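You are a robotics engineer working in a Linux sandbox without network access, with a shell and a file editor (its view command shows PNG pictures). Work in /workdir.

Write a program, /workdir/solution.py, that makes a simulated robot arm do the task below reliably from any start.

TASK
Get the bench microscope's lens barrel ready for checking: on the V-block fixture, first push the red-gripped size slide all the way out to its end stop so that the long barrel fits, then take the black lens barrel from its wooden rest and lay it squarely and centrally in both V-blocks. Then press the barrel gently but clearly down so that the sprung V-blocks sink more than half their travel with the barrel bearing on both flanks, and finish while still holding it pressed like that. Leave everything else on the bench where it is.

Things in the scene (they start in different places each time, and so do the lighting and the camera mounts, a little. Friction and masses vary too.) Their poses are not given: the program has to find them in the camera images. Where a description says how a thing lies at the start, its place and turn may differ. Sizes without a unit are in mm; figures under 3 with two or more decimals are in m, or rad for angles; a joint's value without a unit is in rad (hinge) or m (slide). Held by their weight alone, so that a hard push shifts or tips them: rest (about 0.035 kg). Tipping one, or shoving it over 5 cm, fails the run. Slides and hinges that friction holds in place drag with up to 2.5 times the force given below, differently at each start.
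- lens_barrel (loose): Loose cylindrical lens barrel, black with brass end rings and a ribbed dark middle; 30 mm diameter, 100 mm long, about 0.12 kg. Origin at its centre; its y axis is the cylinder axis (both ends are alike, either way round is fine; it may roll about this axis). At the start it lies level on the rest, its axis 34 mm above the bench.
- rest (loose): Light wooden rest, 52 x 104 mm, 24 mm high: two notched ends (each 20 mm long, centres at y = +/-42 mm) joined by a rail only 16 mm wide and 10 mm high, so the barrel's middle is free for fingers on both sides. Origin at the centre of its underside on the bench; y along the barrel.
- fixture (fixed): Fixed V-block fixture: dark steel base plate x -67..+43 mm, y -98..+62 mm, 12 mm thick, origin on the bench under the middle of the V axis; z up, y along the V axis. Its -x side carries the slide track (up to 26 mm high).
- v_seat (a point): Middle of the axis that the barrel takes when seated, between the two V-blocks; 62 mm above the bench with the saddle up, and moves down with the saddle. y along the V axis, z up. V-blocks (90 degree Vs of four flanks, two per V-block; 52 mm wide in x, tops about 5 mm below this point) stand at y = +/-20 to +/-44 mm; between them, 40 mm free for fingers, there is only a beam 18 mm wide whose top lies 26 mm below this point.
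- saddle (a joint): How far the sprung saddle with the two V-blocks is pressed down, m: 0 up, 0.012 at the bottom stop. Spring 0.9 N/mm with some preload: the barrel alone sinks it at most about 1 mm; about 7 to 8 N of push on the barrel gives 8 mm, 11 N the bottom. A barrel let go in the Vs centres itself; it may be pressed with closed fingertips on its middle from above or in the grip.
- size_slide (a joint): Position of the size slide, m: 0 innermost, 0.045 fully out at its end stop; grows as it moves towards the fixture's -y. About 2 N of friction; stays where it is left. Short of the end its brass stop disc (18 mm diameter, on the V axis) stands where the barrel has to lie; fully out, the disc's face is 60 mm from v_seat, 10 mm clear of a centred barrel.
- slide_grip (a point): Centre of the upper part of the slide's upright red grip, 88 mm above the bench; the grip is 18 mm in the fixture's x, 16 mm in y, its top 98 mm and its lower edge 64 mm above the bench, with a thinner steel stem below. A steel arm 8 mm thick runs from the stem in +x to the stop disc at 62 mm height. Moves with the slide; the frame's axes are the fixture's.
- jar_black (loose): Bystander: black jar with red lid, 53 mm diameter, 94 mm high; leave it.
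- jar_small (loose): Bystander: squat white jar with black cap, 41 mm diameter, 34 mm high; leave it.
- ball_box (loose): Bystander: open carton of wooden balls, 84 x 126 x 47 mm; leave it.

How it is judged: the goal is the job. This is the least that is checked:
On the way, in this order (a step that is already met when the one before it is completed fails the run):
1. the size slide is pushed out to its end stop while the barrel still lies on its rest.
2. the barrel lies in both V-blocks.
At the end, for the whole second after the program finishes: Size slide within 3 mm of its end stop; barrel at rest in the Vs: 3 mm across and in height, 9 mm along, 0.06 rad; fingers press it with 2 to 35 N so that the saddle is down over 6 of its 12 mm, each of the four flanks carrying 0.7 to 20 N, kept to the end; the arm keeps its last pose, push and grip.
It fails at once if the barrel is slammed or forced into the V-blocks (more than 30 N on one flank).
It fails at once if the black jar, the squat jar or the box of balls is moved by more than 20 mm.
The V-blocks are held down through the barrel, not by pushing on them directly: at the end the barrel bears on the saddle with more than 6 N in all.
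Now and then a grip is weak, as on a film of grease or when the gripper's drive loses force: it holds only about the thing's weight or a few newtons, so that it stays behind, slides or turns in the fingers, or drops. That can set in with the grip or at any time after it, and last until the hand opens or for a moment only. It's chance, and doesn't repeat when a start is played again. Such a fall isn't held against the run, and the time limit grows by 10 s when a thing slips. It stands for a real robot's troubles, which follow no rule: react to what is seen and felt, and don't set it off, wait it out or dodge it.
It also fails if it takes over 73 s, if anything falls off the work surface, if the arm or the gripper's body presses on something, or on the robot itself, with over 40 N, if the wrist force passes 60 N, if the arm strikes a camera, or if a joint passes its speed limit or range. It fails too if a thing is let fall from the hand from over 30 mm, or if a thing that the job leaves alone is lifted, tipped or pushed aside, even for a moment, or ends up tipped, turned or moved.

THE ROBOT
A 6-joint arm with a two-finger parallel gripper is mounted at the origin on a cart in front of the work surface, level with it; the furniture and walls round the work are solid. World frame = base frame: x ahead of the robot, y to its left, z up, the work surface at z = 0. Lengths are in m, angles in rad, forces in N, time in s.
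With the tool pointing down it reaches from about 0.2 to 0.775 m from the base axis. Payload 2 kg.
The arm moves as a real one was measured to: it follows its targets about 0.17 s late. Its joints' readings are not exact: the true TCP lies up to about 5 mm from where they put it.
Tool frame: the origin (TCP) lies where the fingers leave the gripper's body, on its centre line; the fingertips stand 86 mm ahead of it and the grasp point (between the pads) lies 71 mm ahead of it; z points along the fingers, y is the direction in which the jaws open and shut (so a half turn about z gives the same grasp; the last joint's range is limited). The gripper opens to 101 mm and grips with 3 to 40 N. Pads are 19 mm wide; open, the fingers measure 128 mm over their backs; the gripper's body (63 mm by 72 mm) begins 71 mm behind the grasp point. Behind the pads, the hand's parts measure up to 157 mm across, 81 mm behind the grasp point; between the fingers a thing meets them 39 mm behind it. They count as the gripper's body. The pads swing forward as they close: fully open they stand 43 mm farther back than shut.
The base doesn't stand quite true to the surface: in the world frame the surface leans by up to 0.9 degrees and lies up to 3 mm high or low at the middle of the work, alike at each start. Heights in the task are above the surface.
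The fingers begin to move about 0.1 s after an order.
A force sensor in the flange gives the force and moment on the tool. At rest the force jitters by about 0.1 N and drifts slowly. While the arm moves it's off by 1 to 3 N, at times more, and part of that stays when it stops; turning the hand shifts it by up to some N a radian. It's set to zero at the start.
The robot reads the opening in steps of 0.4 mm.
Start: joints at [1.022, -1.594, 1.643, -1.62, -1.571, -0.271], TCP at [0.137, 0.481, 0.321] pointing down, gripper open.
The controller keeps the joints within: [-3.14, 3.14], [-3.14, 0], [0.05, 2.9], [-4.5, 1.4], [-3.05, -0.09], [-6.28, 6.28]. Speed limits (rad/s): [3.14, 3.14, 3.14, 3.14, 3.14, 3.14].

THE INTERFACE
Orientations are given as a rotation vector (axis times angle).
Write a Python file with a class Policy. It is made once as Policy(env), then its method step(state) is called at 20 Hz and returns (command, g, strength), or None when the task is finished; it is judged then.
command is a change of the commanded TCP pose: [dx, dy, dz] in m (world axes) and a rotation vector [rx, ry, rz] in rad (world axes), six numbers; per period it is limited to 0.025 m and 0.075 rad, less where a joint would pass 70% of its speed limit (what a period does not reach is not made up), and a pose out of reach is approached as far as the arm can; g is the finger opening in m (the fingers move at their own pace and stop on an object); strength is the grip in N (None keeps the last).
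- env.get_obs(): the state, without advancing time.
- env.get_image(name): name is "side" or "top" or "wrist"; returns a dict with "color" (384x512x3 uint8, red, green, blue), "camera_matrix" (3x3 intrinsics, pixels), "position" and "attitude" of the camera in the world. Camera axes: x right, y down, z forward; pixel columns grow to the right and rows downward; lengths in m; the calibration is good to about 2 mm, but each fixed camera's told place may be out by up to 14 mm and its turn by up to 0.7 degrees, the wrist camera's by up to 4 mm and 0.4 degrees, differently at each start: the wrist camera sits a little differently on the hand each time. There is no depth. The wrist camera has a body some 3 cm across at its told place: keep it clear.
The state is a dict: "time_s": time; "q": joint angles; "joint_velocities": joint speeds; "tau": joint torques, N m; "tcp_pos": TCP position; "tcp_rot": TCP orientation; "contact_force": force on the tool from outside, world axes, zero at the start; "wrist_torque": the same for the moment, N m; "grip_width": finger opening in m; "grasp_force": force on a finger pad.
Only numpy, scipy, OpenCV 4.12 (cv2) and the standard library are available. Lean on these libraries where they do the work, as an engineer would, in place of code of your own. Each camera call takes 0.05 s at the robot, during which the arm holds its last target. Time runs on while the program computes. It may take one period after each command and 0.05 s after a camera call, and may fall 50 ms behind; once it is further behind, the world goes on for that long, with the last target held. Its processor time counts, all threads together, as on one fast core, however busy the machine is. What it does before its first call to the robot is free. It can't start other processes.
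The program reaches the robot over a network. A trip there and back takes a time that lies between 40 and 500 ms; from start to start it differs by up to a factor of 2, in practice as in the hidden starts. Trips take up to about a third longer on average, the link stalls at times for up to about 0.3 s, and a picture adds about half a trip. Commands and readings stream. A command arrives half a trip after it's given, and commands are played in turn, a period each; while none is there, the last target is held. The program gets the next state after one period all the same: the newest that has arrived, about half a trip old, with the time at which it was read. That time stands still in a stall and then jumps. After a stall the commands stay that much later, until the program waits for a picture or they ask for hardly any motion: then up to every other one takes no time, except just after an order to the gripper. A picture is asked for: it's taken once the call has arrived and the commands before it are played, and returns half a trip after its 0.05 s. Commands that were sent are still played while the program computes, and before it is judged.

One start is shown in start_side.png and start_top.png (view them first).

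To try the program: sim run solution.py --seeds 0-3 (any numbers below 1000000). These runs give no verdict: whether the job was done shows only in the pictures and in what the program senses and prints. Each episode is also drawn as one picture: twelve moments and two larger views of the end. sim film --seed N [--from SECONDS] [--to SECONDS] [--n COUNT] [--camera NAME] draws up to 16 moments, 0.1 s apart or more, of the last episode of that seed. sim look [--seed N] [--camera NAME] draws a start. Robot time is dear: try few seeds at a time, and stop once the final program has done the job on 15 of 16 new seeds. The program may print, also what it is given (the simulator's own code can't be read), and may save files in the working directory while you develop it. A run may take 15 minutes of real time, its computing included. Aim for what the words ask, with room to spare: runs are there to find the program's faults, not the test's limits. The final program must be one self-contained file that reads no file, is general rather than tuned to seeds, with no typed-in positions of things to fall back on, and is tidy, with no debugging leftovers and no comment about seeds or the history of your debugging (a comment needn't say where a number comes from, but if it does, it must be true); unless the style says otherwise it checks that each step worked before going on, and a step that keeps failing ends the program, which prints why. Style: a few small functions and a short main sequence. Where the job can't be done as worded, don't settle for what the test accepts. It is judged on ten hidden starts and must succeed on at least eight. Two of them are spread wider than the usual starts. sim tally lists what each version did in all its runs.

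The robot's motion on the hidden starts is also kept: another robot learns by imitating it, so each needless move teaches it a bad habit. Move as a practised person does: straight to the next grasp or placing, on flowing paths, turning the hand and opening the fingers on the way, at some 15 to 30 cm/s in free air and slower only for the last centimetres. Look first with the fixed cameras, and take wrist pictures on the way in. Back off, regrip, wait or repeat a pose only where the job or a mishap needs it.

View /workdir/start_side.png

View /workdir/start_top.png

```bash
cd /workdir; ls -la; sim --help; sim run --help; sim look --help; sim film --help; nproc; python3 -c "import numpy, scipy, cv2; print(numpy.__version__, scipy.__version__, cv2.__version__)"
```

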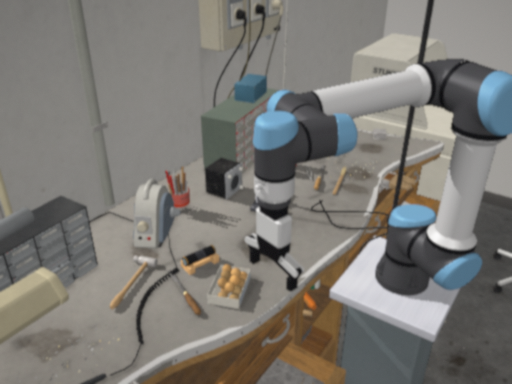

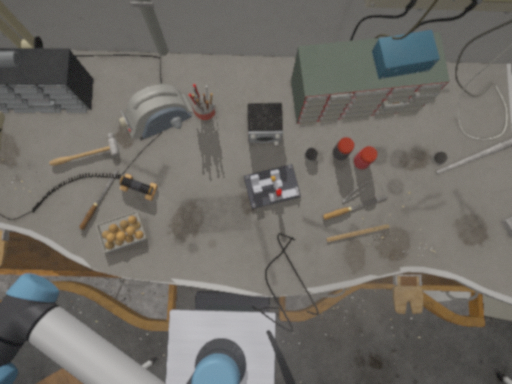

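```text
total 516
drwxr-xr-x  3 agent agent   4096 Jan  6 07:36 .
drwxr-xr-x 23 root  root    4096 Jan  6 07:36 ..
drwxr-xr-x  2 agent agent   4096 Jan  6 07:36 pics
-rw-r--r--  1 agent agent 240333 Jan  1  1970 start_side.png
-rw-r--r--  1 agent agent 274057 Jan  1  1970 start_top.png
usage: sim [-h] {run,look,film,tally} ...

positional arguments:
  {run,look,film,tally}

options:
  -h, --help            show this help message and exit
usage: sim run [-h] [--seeds SEEDS] [--film] program

positional arguments:
  program

options:
  -h, --help     show this help message and exit
  --seeds SEEDS
  --film
usage: sim look [-h] [--seed SEED] [--camera CAMERA]

options:
  -h, --help       show this help message and exit
  --seed SEED
  --camera CAMERA
usage: sim film [-h] [--seed SEED] [--from START] [--to STOP] [--n N]
                [--camera CAMERA]

options:
  -h, --help       show this help message and exit
  --seed SEED
  --from START
  --to STOP
  --n N
  --camera CAMERA
4
2.3.5 1.16.1 4.12.0
```

```bash
cd /workdir; for s in 0 1 2 3 4 5; do sim look --seed $s --camera top; done; sim look --seed 0 --camera wrist; sim look --seed 0; ls pics; sim tally
```

```text
picture: /workdir/pics/look_1.png
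picture: /workdir/pics/look_2.png
picture: /workdir/pics/look_3.png
picture: /workdir/pics/look_4.png
picture: /workdir/pics/look_5.png
picture: /workdir/pics/look_6.png
picture: /workdir/pics/look_7.png
picture: /workdir/pics/look_8.png
look_1.png
look_2.png
look_3.png
look_4.png
look_5.png
look_6.png
look_7.png
look_8.png
no runs yet
```

```bash
cd /workdir; python3 -c "
import cv2,numpy as np
ims=[cv2.imread(f'pics/look_{i}.png') for i in range(1,9)]
print([i.shape for i in ims])
cv2.imwrite('m.png',np.vstack([np.hstack(ims[0:3]),np.hstack(ims[3:6])]))
"
```

View /workdir/m.png

View /workdir/pics/look_7.png

View /workdir/pics/look_8.png

```text
[(384, 512, 3), (384, 512, 3), (384, 512, 3), (384, 512, 3), (384, 512, 3), (384, 512, 3), (384, 512, 3), (384, 512, 3)]
```

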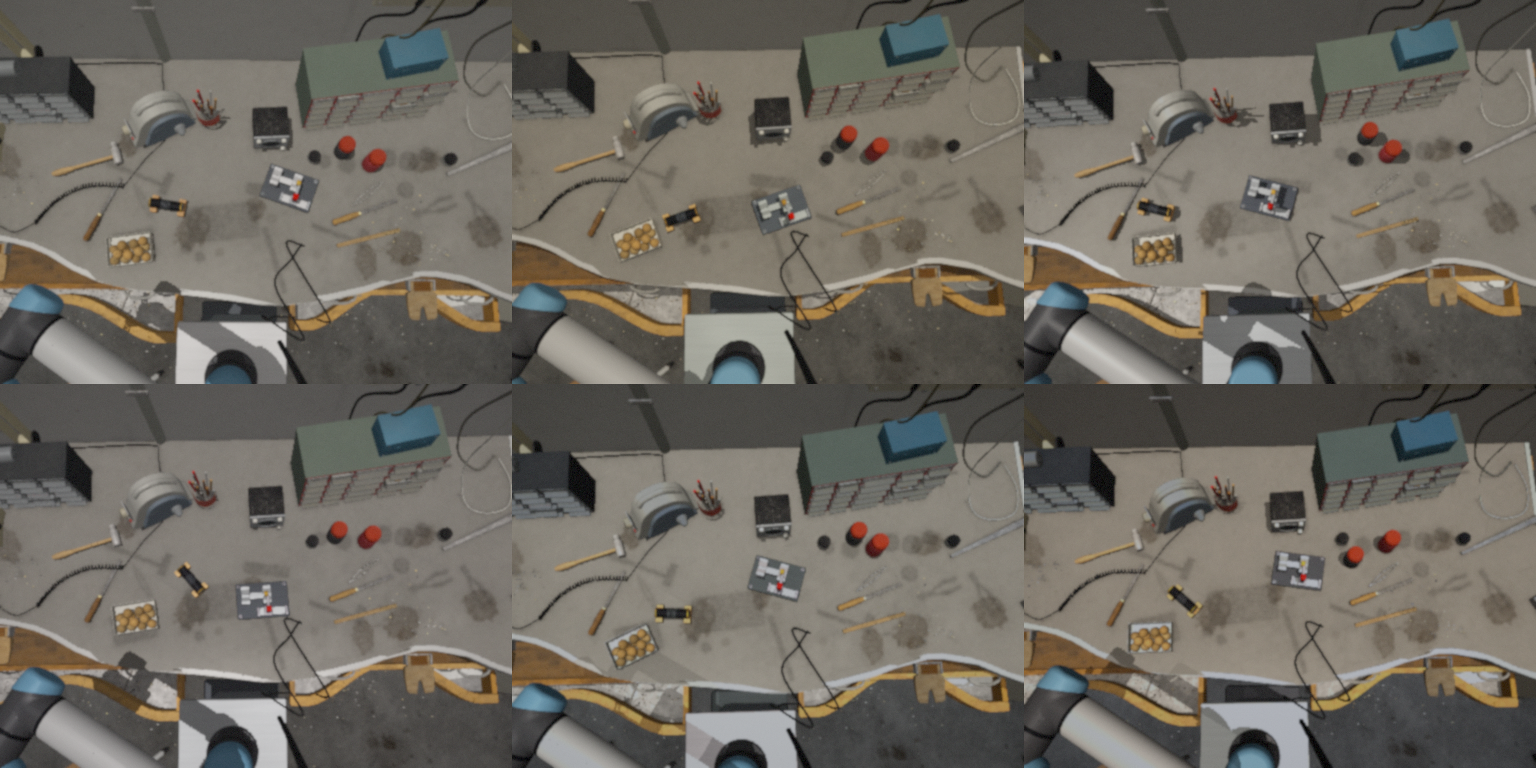

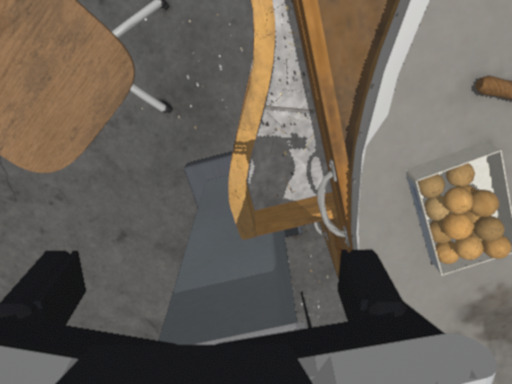

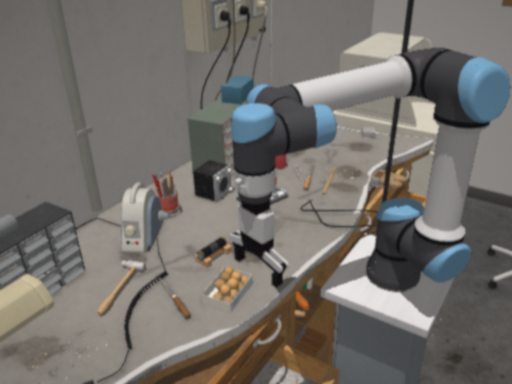

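```bash
cd /workdir; mkdir -p data; cat > probe.py <<'E'
import numpy as np, pickle, time
np.set_printoptions(precision=4,suppress=True)
class Policy:
    def __init__(s,env):
        s.env=env
        print(env.get_obs())
        for n in ['top','side','wrist']:
            im=env.get_image(n)
            print(n,{k:v for k,v in im.items() if k!='color'}, env.get_obs()['time_s'])
            pickle.dump(im,open(f'data/p0_{n}.pkl','wb'))
    def step(s,st):
        print(st['time_s'])
        return None
E
sim run probe.py --seeds 0
```

```text
seed 0: ran (1.9 s)
  peaks (forces smoothed over 0.04 s; joint_speed as a share of its limit): {'wrist_N': 0.02, 'joint_speed': 0.0}
  printed:
    {'time_s': 0.0, 'q': array([ 1.0217, -1.5939,  1.6434, -1.6203, -1.5708, -0.2713]), 'joint_velocities': array([ 0.0006, -0.0002,  0.0001, -0.0017,  0.0004, -0.0002]), 'tau': array([  0.3741, -21.7002, -22.4886,  -2.4024,   0.0136,   0.0059]), 'tcp_pos': array([0.1371, 0.4808, 0.3212]), 'tcp_rot': array([ 2.5076,  1.8925, -0.    ]), 'contact_force': array([0., 0., 0.]), 'wrist_torque': array([-0.0001, -0.0007,  0.0004]), 'grasp_force': 0.0, 'grip_width': 0.10084800000000001}
    top {'camera_matrix': array([[450.3844,   0.    , 252.5285],
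           [  0.    , 450.3844, 193.3957],
           [  0.    ,   0.    ,   1.    ]]), 'position': array([ 0.2667, -0.0538,  1.3711]), 'attitude': array([-2.1161,  2.122 , -0.2148])} 0.1417
    side {'camera_matrix': array([[501.8607,   0.    , 260.5472],
           [  0.    , 501.8607, 190.0816],
           [  0.    ,   0.    ,   1.    ]]), 'position': array([-0.3132,  1.1495,  0.9088]), 'attitude': array([-0.685 ,  2.3891, -1.3755])} 0.375
    wrist {'camera_matrix': array([[389.9565,   0.    , 250.8698],
           [  0.    , 389.9565, 185.9251],
           [  0.    ,   0.    ,   1.    ]]), 'position': array([0.1778, 0.5625, 0.4085]), 'attitude': array([ 2.7162, -0.3793, -0.0771])} 0.5583
    0.5583
1 run
```

```bash
cd /workdir; cat > t.py <<'E'
import numpy as np,pickle,cv2
from scipy.spatial.transform import Rotation as R
np.set_printoptions(precision=4,suppress=True)
T=R.from_rotvec([2.5076,1.8925,0]).as_matrix()
w=pickle.load(open('data/p0_wrist.pkl','rb'))
print(T); print(T.T@(w['position']-[0.1371,0.4808,0.3212])); print(T.T@R.from_rotvec(w['attitude']).as_matrix())
t=pickle.load(open('data/p0_top.pkl','rb'))
Rc=R.from_rotvec(t['attitude']).as_matrix();print(Rc)
def bp(u,v,z):
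    d=Rc@np.linalg.solve(t['camera_matrix'],[u,v,1]);return t['position']+d*(z-t['position'][2])/d[2]
for p in [(168,206,.034),(290,188,.03),(296,197,.098),(130,248,.04),(272,125,.08),(346,145,.094),(315,157,.034),(160,115,.1),(207,110,.1)]: print(p,bp(*p))
cv2.imwrite('m.png',cv2.resize(t['color'][100:290,90:400,::-1],None,fx=4.5,fy=4.5,interpolation=cv2.INTER_CUBIC))
E
python3 t.py
```

View /workdir/m.png

```text
[[ 0.2742  0.9617 -0.    ]
 [ 0.9617 -0.2742  0.    ]
 [ 0.     -0.     -1.    ]]
[ 0.0897  0.0167 -0.0873]
[[ 0.0003 -0.9203 -0.3911]
 [ 1.      0.0002  0.0002]
 [-0.0001 -0.3911  0.9203]]
[[-0.0031 -0.9804  0.1968]
 [-1.      0.0023 -0.0043]
 [ 0.0037 -0.1968 -0.9804]]
(168, 206, 0.034) [0.4969 0.1948 0.034 ]
(290, 188, 0.03) [ 0.5523 -0.1738  0.03  ]
(296, 197, 0.098) [ 0.5113 -0.1845  0.098 ]
(130, 248, 0.04) [0.3709 0.3011 0.04  ]
(272, 125, 0.08) [ 0.736  -0.1188  0.08  ]
(346, 145, 0.094) [ 0.6683 -0.3363  0.094 ]
(315, 157, 0.034) [ 0.6489 -0.2524  0.034 ]
(160, 115, 0.1) [0.7607 0.2157 0.1   ]
(207, 110, 0.1) [0.7763 0.0759 0.1   ]
```

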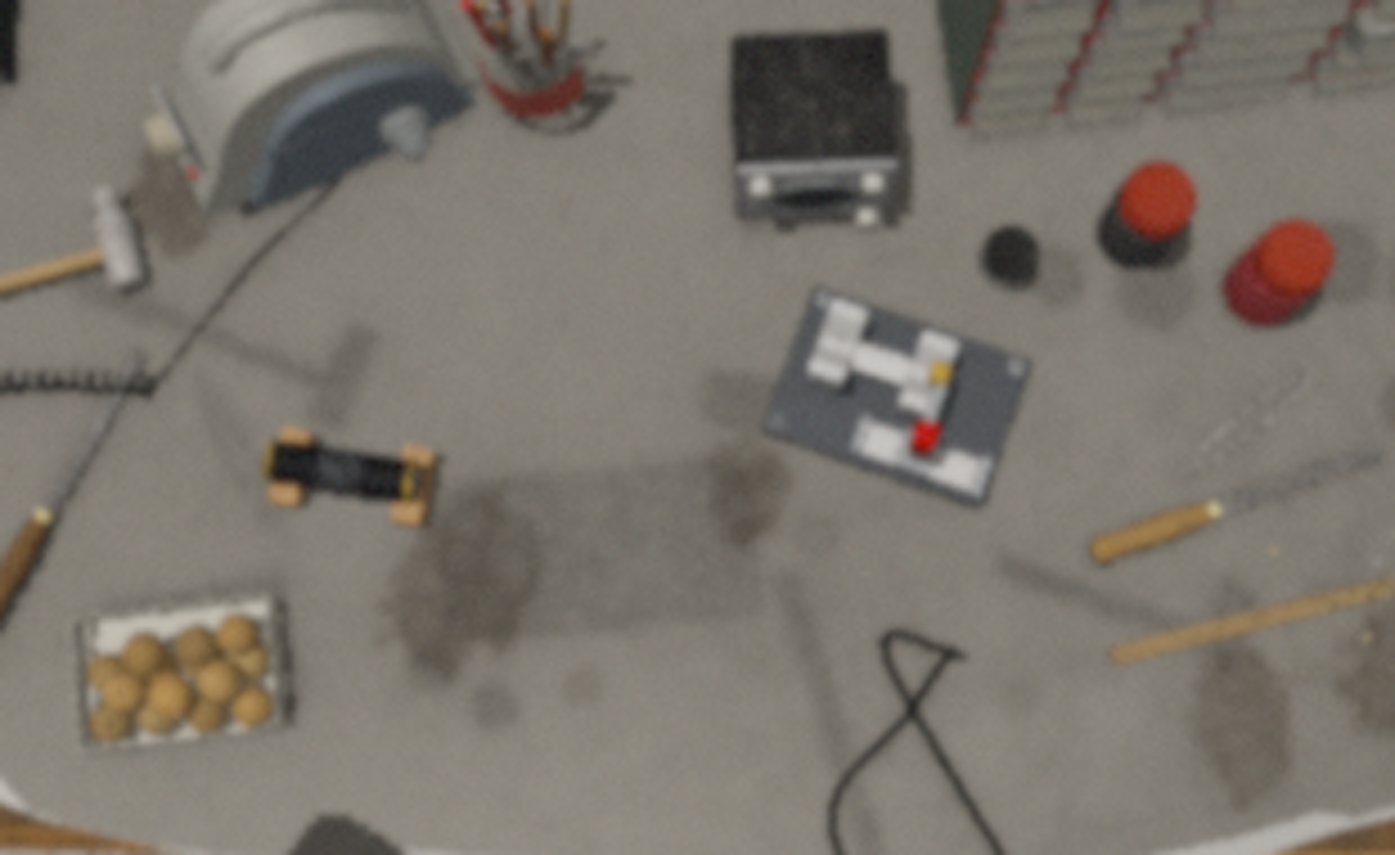

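```bash
cd /workdir; cat > probe.py <<'E'
import numpy as np, pickle, time
from scipy.spatial.transform import Rotation as R
np.set_printoptions(precision=4,suppress=True)
DOWN=R.from_matrix([[0,1,0],[1,0,0],[0,0,-1]])
class Policy:
    def __init__(s,env):
        s.env=env; s.st=env.get_obs(); s.p=s.st['tcp_pos'].copy(); s.r=R.from_rotvec(s.st['tcp_rot']); s.g=.101
        s.log=[]; s.pics=[]; s.gen=s.main()
    def move(s,p,yaw,v=.25):
        p=np.array(p); r=R.from_euler('z',yaw)*DOWN
        d=p-s.p; dr=(r*s.r.inv()).as_rotvec()
        n=int(max(np.linalg.norm(d)/v*1.5,np.linalg.norm(dr)/.8*1.5,.4)*20)
        t=np.linspace(0,1,n+1); u=np.diff(t*t*(3-2*t))
        for k in u:
            s.p=s.p+d*k; yield np.r_[d*k,dr*k]
        s.r=r
    def wait(s,n):
        for _ in range(n): yield np.zeros(6)
    def pic(s,n='wrist'):
        im=s.env.get_image(n); im['name']=n; im['st']=s.env.get_obs(); im['cmd']=s.p.copy(); im['g']=s.g; s.pics.append(im)
    def main(s):
        s.pic('top'); s.pic()
        yield from s.move([.497,.195,.25],-.1); s.pic(); yield from s.wait(12); s.pic()
        s.g=.06
        yield from s.move([.497,.195,.18],-.1); yield from s.wait(12); s.pic()
        yield from s.move([.52,.02,.22],-.2); s.g=.03; yield from s.wait(20); s.pic(); s.g=0
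        yield from s.move([.52,-.14,.25],-.33); s.pic(); yield from s.wait(12); s.pic(); s.g=.101
        yield from s.move([.56,-.16,.22],-.33); yield from s.wait(20); s.pic(); s.pic('side')
        yield from s.move([.56,-.22,.22],-.33); yield from s.wait(12); s.pic()
        pickle.dump((s.log,s.pics),open('data/p1.pkl','wb'))
    def step(s,st):
        s.st=st; c=next(s.gen,None); s.log.append((st,s.p.copy(),s.g))
        return None if c is None else (c,s.g,20)
E
sim run probe.py --seeds 0; python3 -c "
import pickle,cv2,numpy as np
np.set_printoptions(precision=4,suppress=True)
log,pics=pickle.load(open('data/p1.pkl','rb'))
for p in pics: print(p['name'],p['position'],p['st']['time_s'],p['st']['tcp_pos'],p['cmd'],p['st']['grip_width'],p['st']['contact_force'])
w=[p['color'][...,::-1] for p in pics[2:]]
cv2.imwrite('m.png',np.vstack([np.hstack(w[i:i+3]) for i in (0,3,6)]))
"
```

View /workdir/m.png

```text
seed 0: ran (13.78 s)
  peaks (forces smoothed over 0.04 s; joint_speed as a share of its limit): {'wrist_N': 1.26, 'joint_speed': 0.2}
seed 0 drawn, picture: /workdir/pics/film_2_0.png
1 run
top [ 0.2667 -0.0538  1.3711] 0.1417 [0.1371 0.4808 0.3212] [0.1371 0.4808 0.3212] 0.10084800000000001 [0.1513 0.0846 0.0114]
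wrist [0.1778 0.5625 0.4085] 0.375 [0.1371 0.4808 0.3212] [0.1371 0.4808 0.3212] 0.10084800000000001 [-0.0147 -0.0443  0.1569]
wrist [0.5181 0.2864 0.3382] 3.3167 [0.4951 0.1965 0.2504] [0.497 0.195 0.25 ] 0.10084800000000001 [-1.7798 -0.1928 -0.2021]
wrist [0.5226 0.2826 0.3373] 4.1167 [0.497 0.195 0.25 ] [0.497 0.195 0.25 ] 0.10084800000000001 [-2.5009  0.4278 -0.1851]
wrist [0.5226 0.2826 0.2673] 5.3 [0.497 0.195 0.18 ] [0.497 0.195 0.18 ] 0.059974 [-2.0356  0.337  -0.2799]
wrist [0.5542 0.1046 0.3073] 7.55 [0.52 0.02 0.22] [0.52 0.02 0.22] 0.030178 [-1.253   0.8788 -0.2221]
wrist [ 0.5643 -0.0448  0.3344] 8.675 [ 0.5202 -0.1333  0.2487] [ 0.52 -0.14  0.25] -0.0 [ 0.3582 -0.8821 -0.4217]
wrist [ 0.5649 -0.0605  0.3373] 9.45 [ 0.52 -0.14  0.25] [ 0.52 -0.14  0.25] -0.0 [ 0.1842  0.1456 -0.2573]
wrist [ 0.6049 -0.0805  0.3073] 11.0667 [ 0.56 -0.16  0.22] [ 0.56 -0.16  0.22] 0.10084800000000001 [ 0.326   0.1484 -0.0072]
side [-0.3132  1.1495  0.9088] 11.25 [ 0.56 -0.16  0.22] [ 0.56 -0.16  0.22] 0.10084800000000001 [ 0.3285 -0.0519 -0.0411]
wrist [ 0.6049 -0.1405  0.3073] 12.4417 [ 0.56 -0.22  0.22] [ 0.56 -0.22  0.22] 0.10084800000000001 [ 0.2743  0.508  -0.2812]
```

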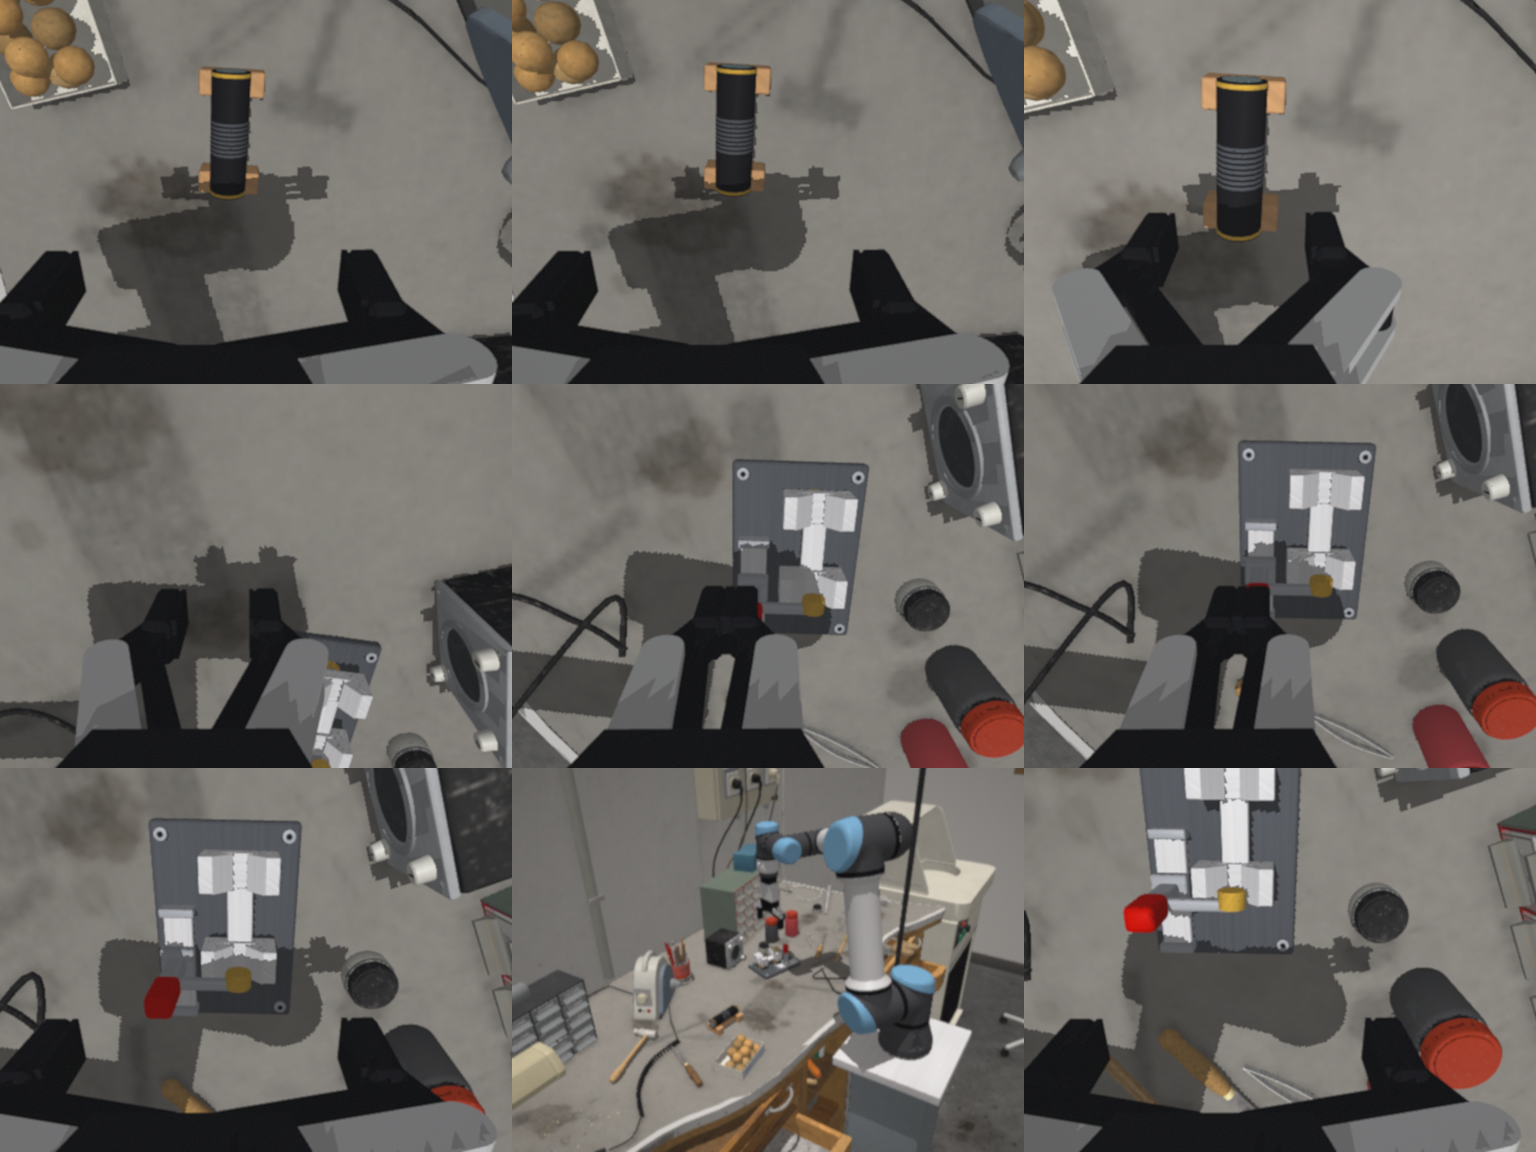

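```bash
cd /workdir; python3 -c "
import pickle,cv2,numpy as np
log,pics=pickle.load(open('data/p1.pkl','rb'))
z=lambda i,y0,y1,x0,x1,f: cv2.resize(pics[i]['color'][y0:y1,x0:x1,::-1],None,fx=f,fy=f,interpolation=cv2.INTER_CUBIC)
cv2.imwrite('m.png',np.hstack([z(8,40,260,135,315,4),z(10,0,220,95,295,4)]))
g=lambda a:(255*(a/255.)**.6).astype(np.uint8)
cv2.imwrite('m2.png',g(np.hstack([z(4,60,300,100,340,4),z(7,180,300,170,290,8)[:,:600]])))
"
```

View /workdir/m.png

View /workdir/m2.png

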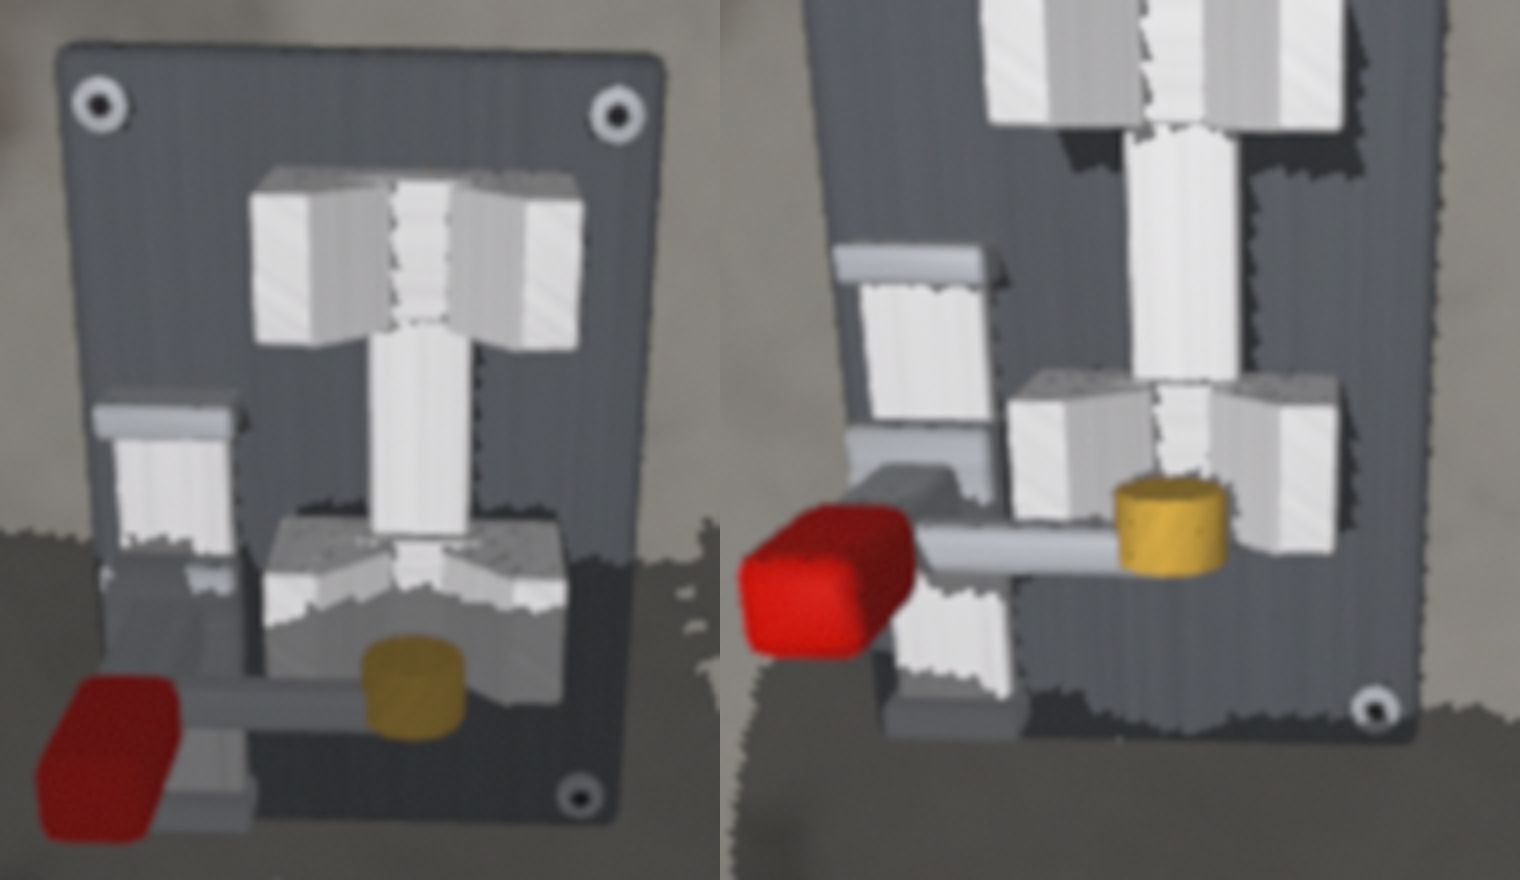

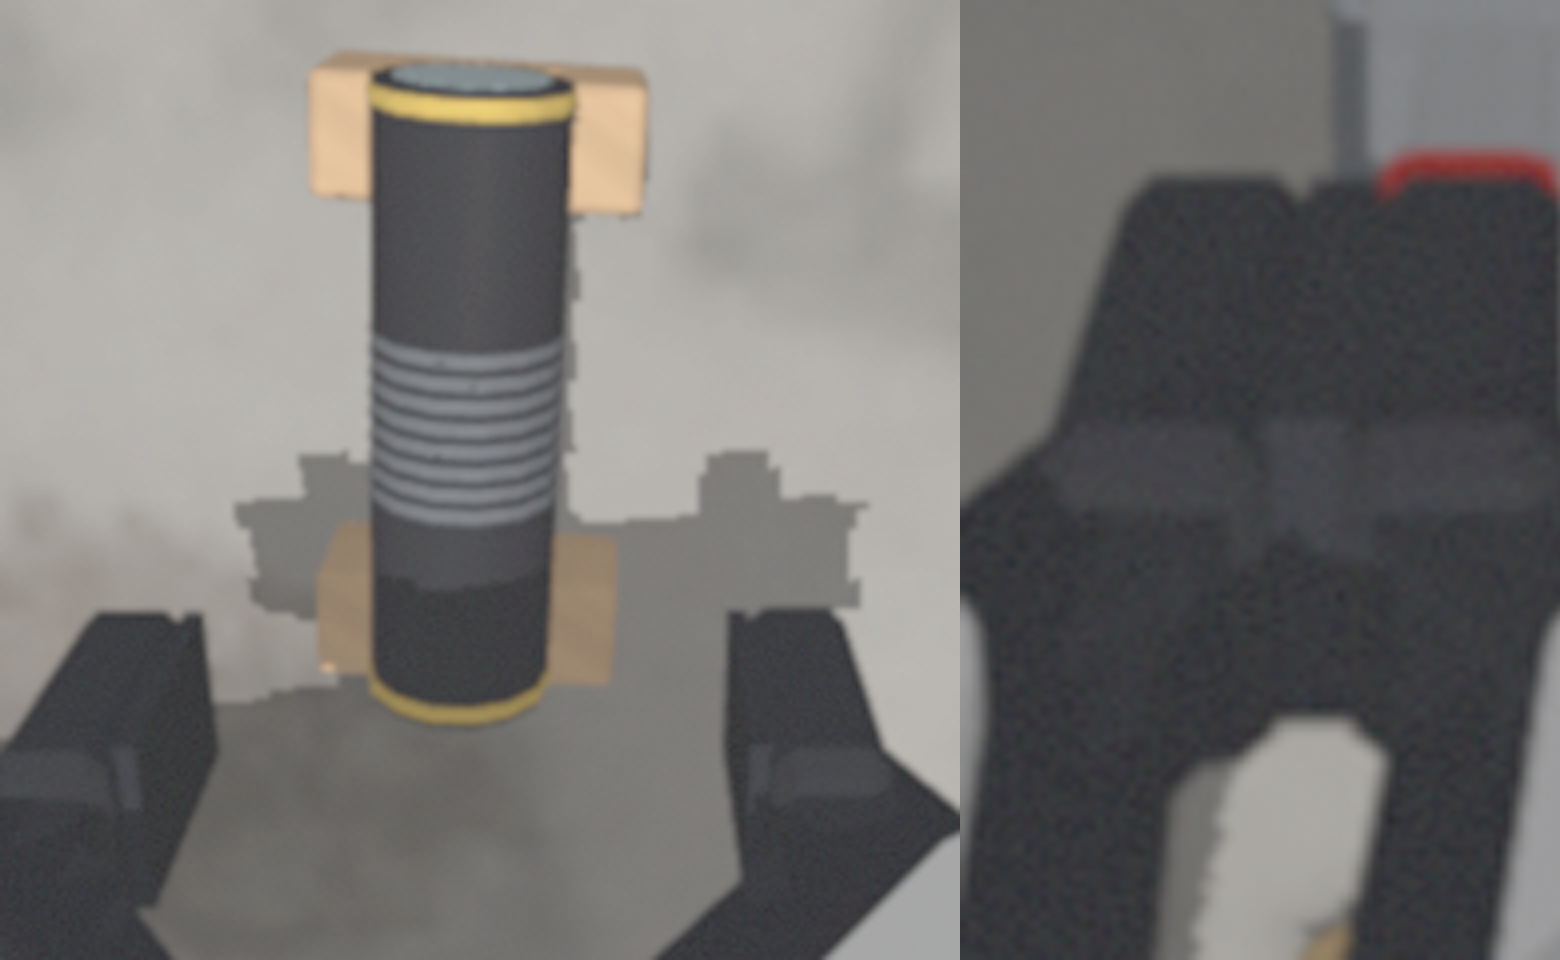

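```bash
cd /workdir; cat > t.py <<'E'
import numpy as np,pickle,cv2
from scipy.spatial.transform import Rotation as R
from scipy.optimize import least_squares
np.set_printoptions(precision=2,suppress=True,linewidth=150)
log,pics=pickle.load(open('data/p1.pkl','rb'))
for p in pics:
    if p['name']=='wrist':
        T=R.from_rotvec(p['st']['tcp_rot']).as_matrix(); print(1000*T.T@(p['position']-p['st']['tcp_pos']))
def proj(p,X):
    c=(X-p['position'])@R.from_rotvec(p['attitude']).as_matrix(); u=c@p['camera_matrix'].T; return u[...,:2]/u[...,2:]
a=lambda x,y:np.array([(x+.5)/4-.5+135,(y+.5)/4-.5+40])
b=lambda x,y:np.array([(x-720+.5)/4-.5+95,(y+.5)/4-.5])
known=[(8,a(56,41),(-67,62,12)),(8,a(667,56),(43,62,12)),(8,a(616,826),(43,-98,12)),(10,b(1416,744),(43,-98,12)),
(8,a(250,193),(-26,44,57)),(8,a(584,201),(26,44,57)),(8,a(255,343),(-26,20,57)),(8,a(578,351),(26,20,57)),
(10,b(989,123),(-26,20,57)),(10,b(1343,130),(26,20,57)),(10,b(1008,399),(-26,-20,57)),(10,b(1338,405),(26,-20,57)),(10,b(1333,553),(26,-44,57))]
W=lambda q,X:R.from_rotvec(q[3:]).apply(np.array(X)/1000)+q[:3]
s=least_squares(lambda q:np.concatenate([proj(pics[i],W(q,X))-u for i,u,X in known]),[.56,-.16,0,0,0,-.33]);q=s.x
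print(q*1000,s.fun)
def tri(n,u1,u2):
    r=least_squares(lambda X:np.r_[proj(pics[8],W(q,X))-a(*u1),proj(pics[10],W(q,X))-b(*u2)],[0,0,30.],x_scale=10);print(n,r.x,r.fun)
def onz(n,u1,z):
    r=least_squares(lambda X:proj(pics[8],W(q,[*X,z]))-a(*u1),[0,0.]);print(n,r.x,z)
tri('screw',(580,797),(1375,710))
onz('s1',(100,105),13);onz('s2',(617,116),13);onz('s2r',(645,116),13)
tri('vin',(313,346),(1050,125))
tri('vinR',(523,350),(1280,129))
tri('beam',(371,534),(1134,379));tri('beam',(468,535),(1240,381))
tri('stop',(93,405),(835,245));tri('stop',(232,406),(983,247))
tri('track',(115,440),(861,286));tri('track',(227,440),(985,287))
tri('griptop far L',(42,841),(750,657));tri('griptop far R',(145,843),(858,660))
tri('disc top near',(414,672),(1172,503));tri('disc far',(414,741),(1172,577))
tri('grip low near R',(178,677),(910,505))
onz('grip',(42,841),98);onz('grip',(145,843),98);onz('disc far',(414,741),71);onz('disc near',(414,636),53)
t=np.array([l[0]['time_s'] for l in log]);print(np.diff(t)[:60]*1000)
for l in log[95:150:2]: print(round(l[0]['time_s'],2),l[0]['tcp_pos']*1000,l[1]*1000,l[0]['contact_force'],round(l[0]['grip_width'],4),l[2])
print([(round(l[0]['time_s'],2),round(l[0]['grip_width']*1000)) for l in log[160:205]])
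E
python3 t.py
```

```text
[ 89.72  16.74 -87.3 ]
[ 91.7   13.8  -87.89]
[ 89.72  16.74 -87.29]
[ 89.72  16.74 -87.32]
[ 89.72  16.74 -87.31]
[ 97.93  13.54 -85.73]
[ 89.72  16.74 -87.29]
[ 89.72  16.74 -87.3 ]
[ 89.74  16.74 -87.3 ]
[ 571.08 -156.52    2.11    5.59   -7.91 -347.82] [-0.87  0.42  0.87 -0.3   0.74 -0.35 -0.31  0.49  0.83 -0.23  0.6  -0.6   0.91 -0.08  0.29 -0.53 -0.36  0.86 -1.02  0.83 -0.5  -0.17 -0.81 -0.06
 -0.13 -0.39]
screw [ 34.25 -89.04  15.29] [ 0.47 -0.17 -0.44  0.16]
s1 [-59.11  51.59] 13
s2 [33.99 51.44] 13
s2r [39.03 51.54] 13
vin [-16.63  20.33  59.15] [ 0.52 -0.2  -0.48  0.18]
vinR [17.13 20.43 59.58] [ 0.5  -0.17 -0.46  0.15]
beam [ -8.66 -20.19  38.21] [ 0.7  -0.27 -0.64  0.25]
beam [  9.19 -20.33  37.41] [ 0.76 -0.28 -0.7   0.26]
stop [-61.34  -0.86  24.33] [ 0.66 -0.3  -0.61  0.27]
stop [-35.58  -0.6   24.47] [ 0.36 -0.15 -0.33  0.14]
track [-57.71  -7.68  24.08] [ 0.74 -0.33 -0.68  0.31]
track [-36.62  -7.7   22.47] [ 1.   -0.42 -0.93  0.39]
griptop far L [-56.84 -49.92  96.36] [ 0.79 -0.41 -0.72  0.38]
griptop far R [-40.83 -49.52  97.34] [ 0.23 -0.12 -0.21  0.11]
disc top near [  0.41 -34.14  66.37] [ 0.86 -0.34 -0.79  0.31]
disc far [  0.7  -44.52  71.74] [ 0.91 -0.37 -0.84  0.34]
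grip low near R [-39.46 -34.31  69.77] [ 0.54 -0.25 -0.49  0.23]
grip [-56.86 -49.18] 98
grip [-40.82 -49.18] 98
disc far [  0.05 -45.24] 71
disc near [ -0.67 -33.95] 53
[416.7  58.3  41.7  58.3  41.7  58.3  50.   50.   50.   41.7  58.3  50.   41.7  58.3  41.7  58.3  50.   50.   50.   50.   50.   41.7  58.3  50.
  50.   50.   50.   41.7  58.3  50.   50.   50.   50.   50.   50.   41.7  58.3  50.   50.   50.   50.   50.   50.   50.   41.7  58.3  50.   50.
  50.   50.   50.   50.   50.   50.   50.  241.7  41.6  58.4  50.   50. ]
5.7 [498.64 182.63 182.81] [506.05 126.12 195.74] [-1.95  0.82 -0.33] 0.06 0.06
5.8 [500.7  167.95 186.17] [509.32 101.25 201.43] [-1.66  1.04 -0.3 ] 0.06 0.06
5.9 [503.43 148.52 190.64] [512.53  76.84 207.01] [-1.99 -0.57  0.52] 0.06 0.06
5.99 [506.29 127.9  195.37] [515.44  54.69 212.07] [-0.69  1.56  0.08] 0.06 0.06
6.1 [509.79 101.97 201.3 ] [517.81  36.63 216.2 ] [-1.13  1.18  0.21] 0.06 0.06
6.2 [512.91  78.39 206.7 ] [519.41  24.46 218.98] [-1.18  0.02  0.23] 0.06 0.06
6.3 [515.66  56.99 211.57] [520.  20. 220.] [-2.02 -0.69  0.04] 0.06 0.06
6.4 [517.81  39.6  215.55] [520.  20. 220.] [-1.23 -0.38 -0.48] 0.06 0.03
6.5 [519.18  28.01 218.19] [520.  20. 220.] [-1.68 -0.55 -0.15] 0.06 0.03
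6.6 [519.75  22.68 219.4 ] [520.  20. 220.] [-1.03 -0.16 -0.34] 0.0539 0.03
6.69 [519.91  20.94 219.76] [520.  20. 220.] [-0.65  0.67 -0.26] 0.0424 0.03
6.79 [519.98  20.29 219.93] [520.  20. 220.] [-1.12  0.72 -0.43] 0.0306 0.03
6.9 [519.99  20.08 219.99] [520.  20. 220.] [-1.35  0.68 -0.08] 0.0302 0.03
7.0 [519.99  20.03 219.99] [520.  20. 220.] [-1.21  1.11 -0.34] 0.0302 0.03
7.1 [520.01  20.   220.01] [520.  20. 220.] [-1.2   1.01 -0.38] 0.0302 0.03
7.2 [520.    20.   220.01] [520.  20. 220.] [-1.19  0.99 -0.48] 0.0302 0.03
7.3 [519.99  20.01 220.  ] [520.  20. 220.] [-1.17  0.93 -0.37] 0.0302 0.03
7.6 [520.    20.01 220.01] [520.    15.05 220.93] [-1.24  0.81 -0.32] 0.0302 0
7.7 [520.    19.99 220.01] [520.     1.71 223.43] [-1.21  0.97 -0.34] 0.0302 0
7.8 [519.95  18.61 220.25] [520.   -17.79 227.09] [-0.78  1.77 -0.53] 0.0241 0
7.9 [520.01  12.19 221.47] [520.   -41.21 231.48] [-0.78  1.95 -0.04] 0.0111 0
8.0 [520.11  -0.74 223.9 ] [520.   -66.31 236.18] [-1.45  1.01 -0.18] 0.0004 0
8.1 [520.29 -19.26 227.37] [520.   -90.85 240.78] [-0.42  1.14  0.15] -0.0 0
8.2 [520.45 -41.58 231.58] [ 520.   -112.59  244.86] [-1.29  0.98  0.19] -0.0 0
8.29 [520.54 -63.6  235.71] [ 520.   -129.29  247.99] [ 0.41  0.15 -0.43] -0.0 0
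8.4 [520.55 -89.14 240.49] [ 520.   -138.72  249.76] [-0.27 -0.14  0.66] -0.0 0
8.5 [ 520.46 -109.98  244.37] [ 520. -140.  250.] [ 0.23  0.11 -0.15] -0.0 0
8.78 [ 520.05 -138.    249.57] [ 520. -140.  250.] [ 0.96  0.05 -0.24] -0.0 0
[(9.53, 0), (9.57, 0), (9.62, 0), (9.68, 0), (9.72, 5), (9.78, 11), (9.82, 18), (9.88, 24), (9.92, 29), (9.97, 37), (10.03, 43), (10.07, 49), (10.12, 56), (10.18, 62), (10.22, 68), (10.27, 74), (10.32, 81), (10.38, 87), (10.43, 92), (10.47, 96), (10.53, 99), (10.57, 101), (10.62, 101), (10.68, 101), (10.72, 101), (10.78, 101), (10.82, 101), (10.88, 101), (11.3, 101), (11.35, 101), (11.4, 101), (11.45, 101), (11.49, 101), (11.55, 101), (11.6, 101), (11.64, 101), (11.7, 101), (11.75, 101), (11.8, 101), (11.85, 101), (11.9, 101), (11.95, 101), (12.0, 101), (12.05, 101), (12.1, 101)]
```

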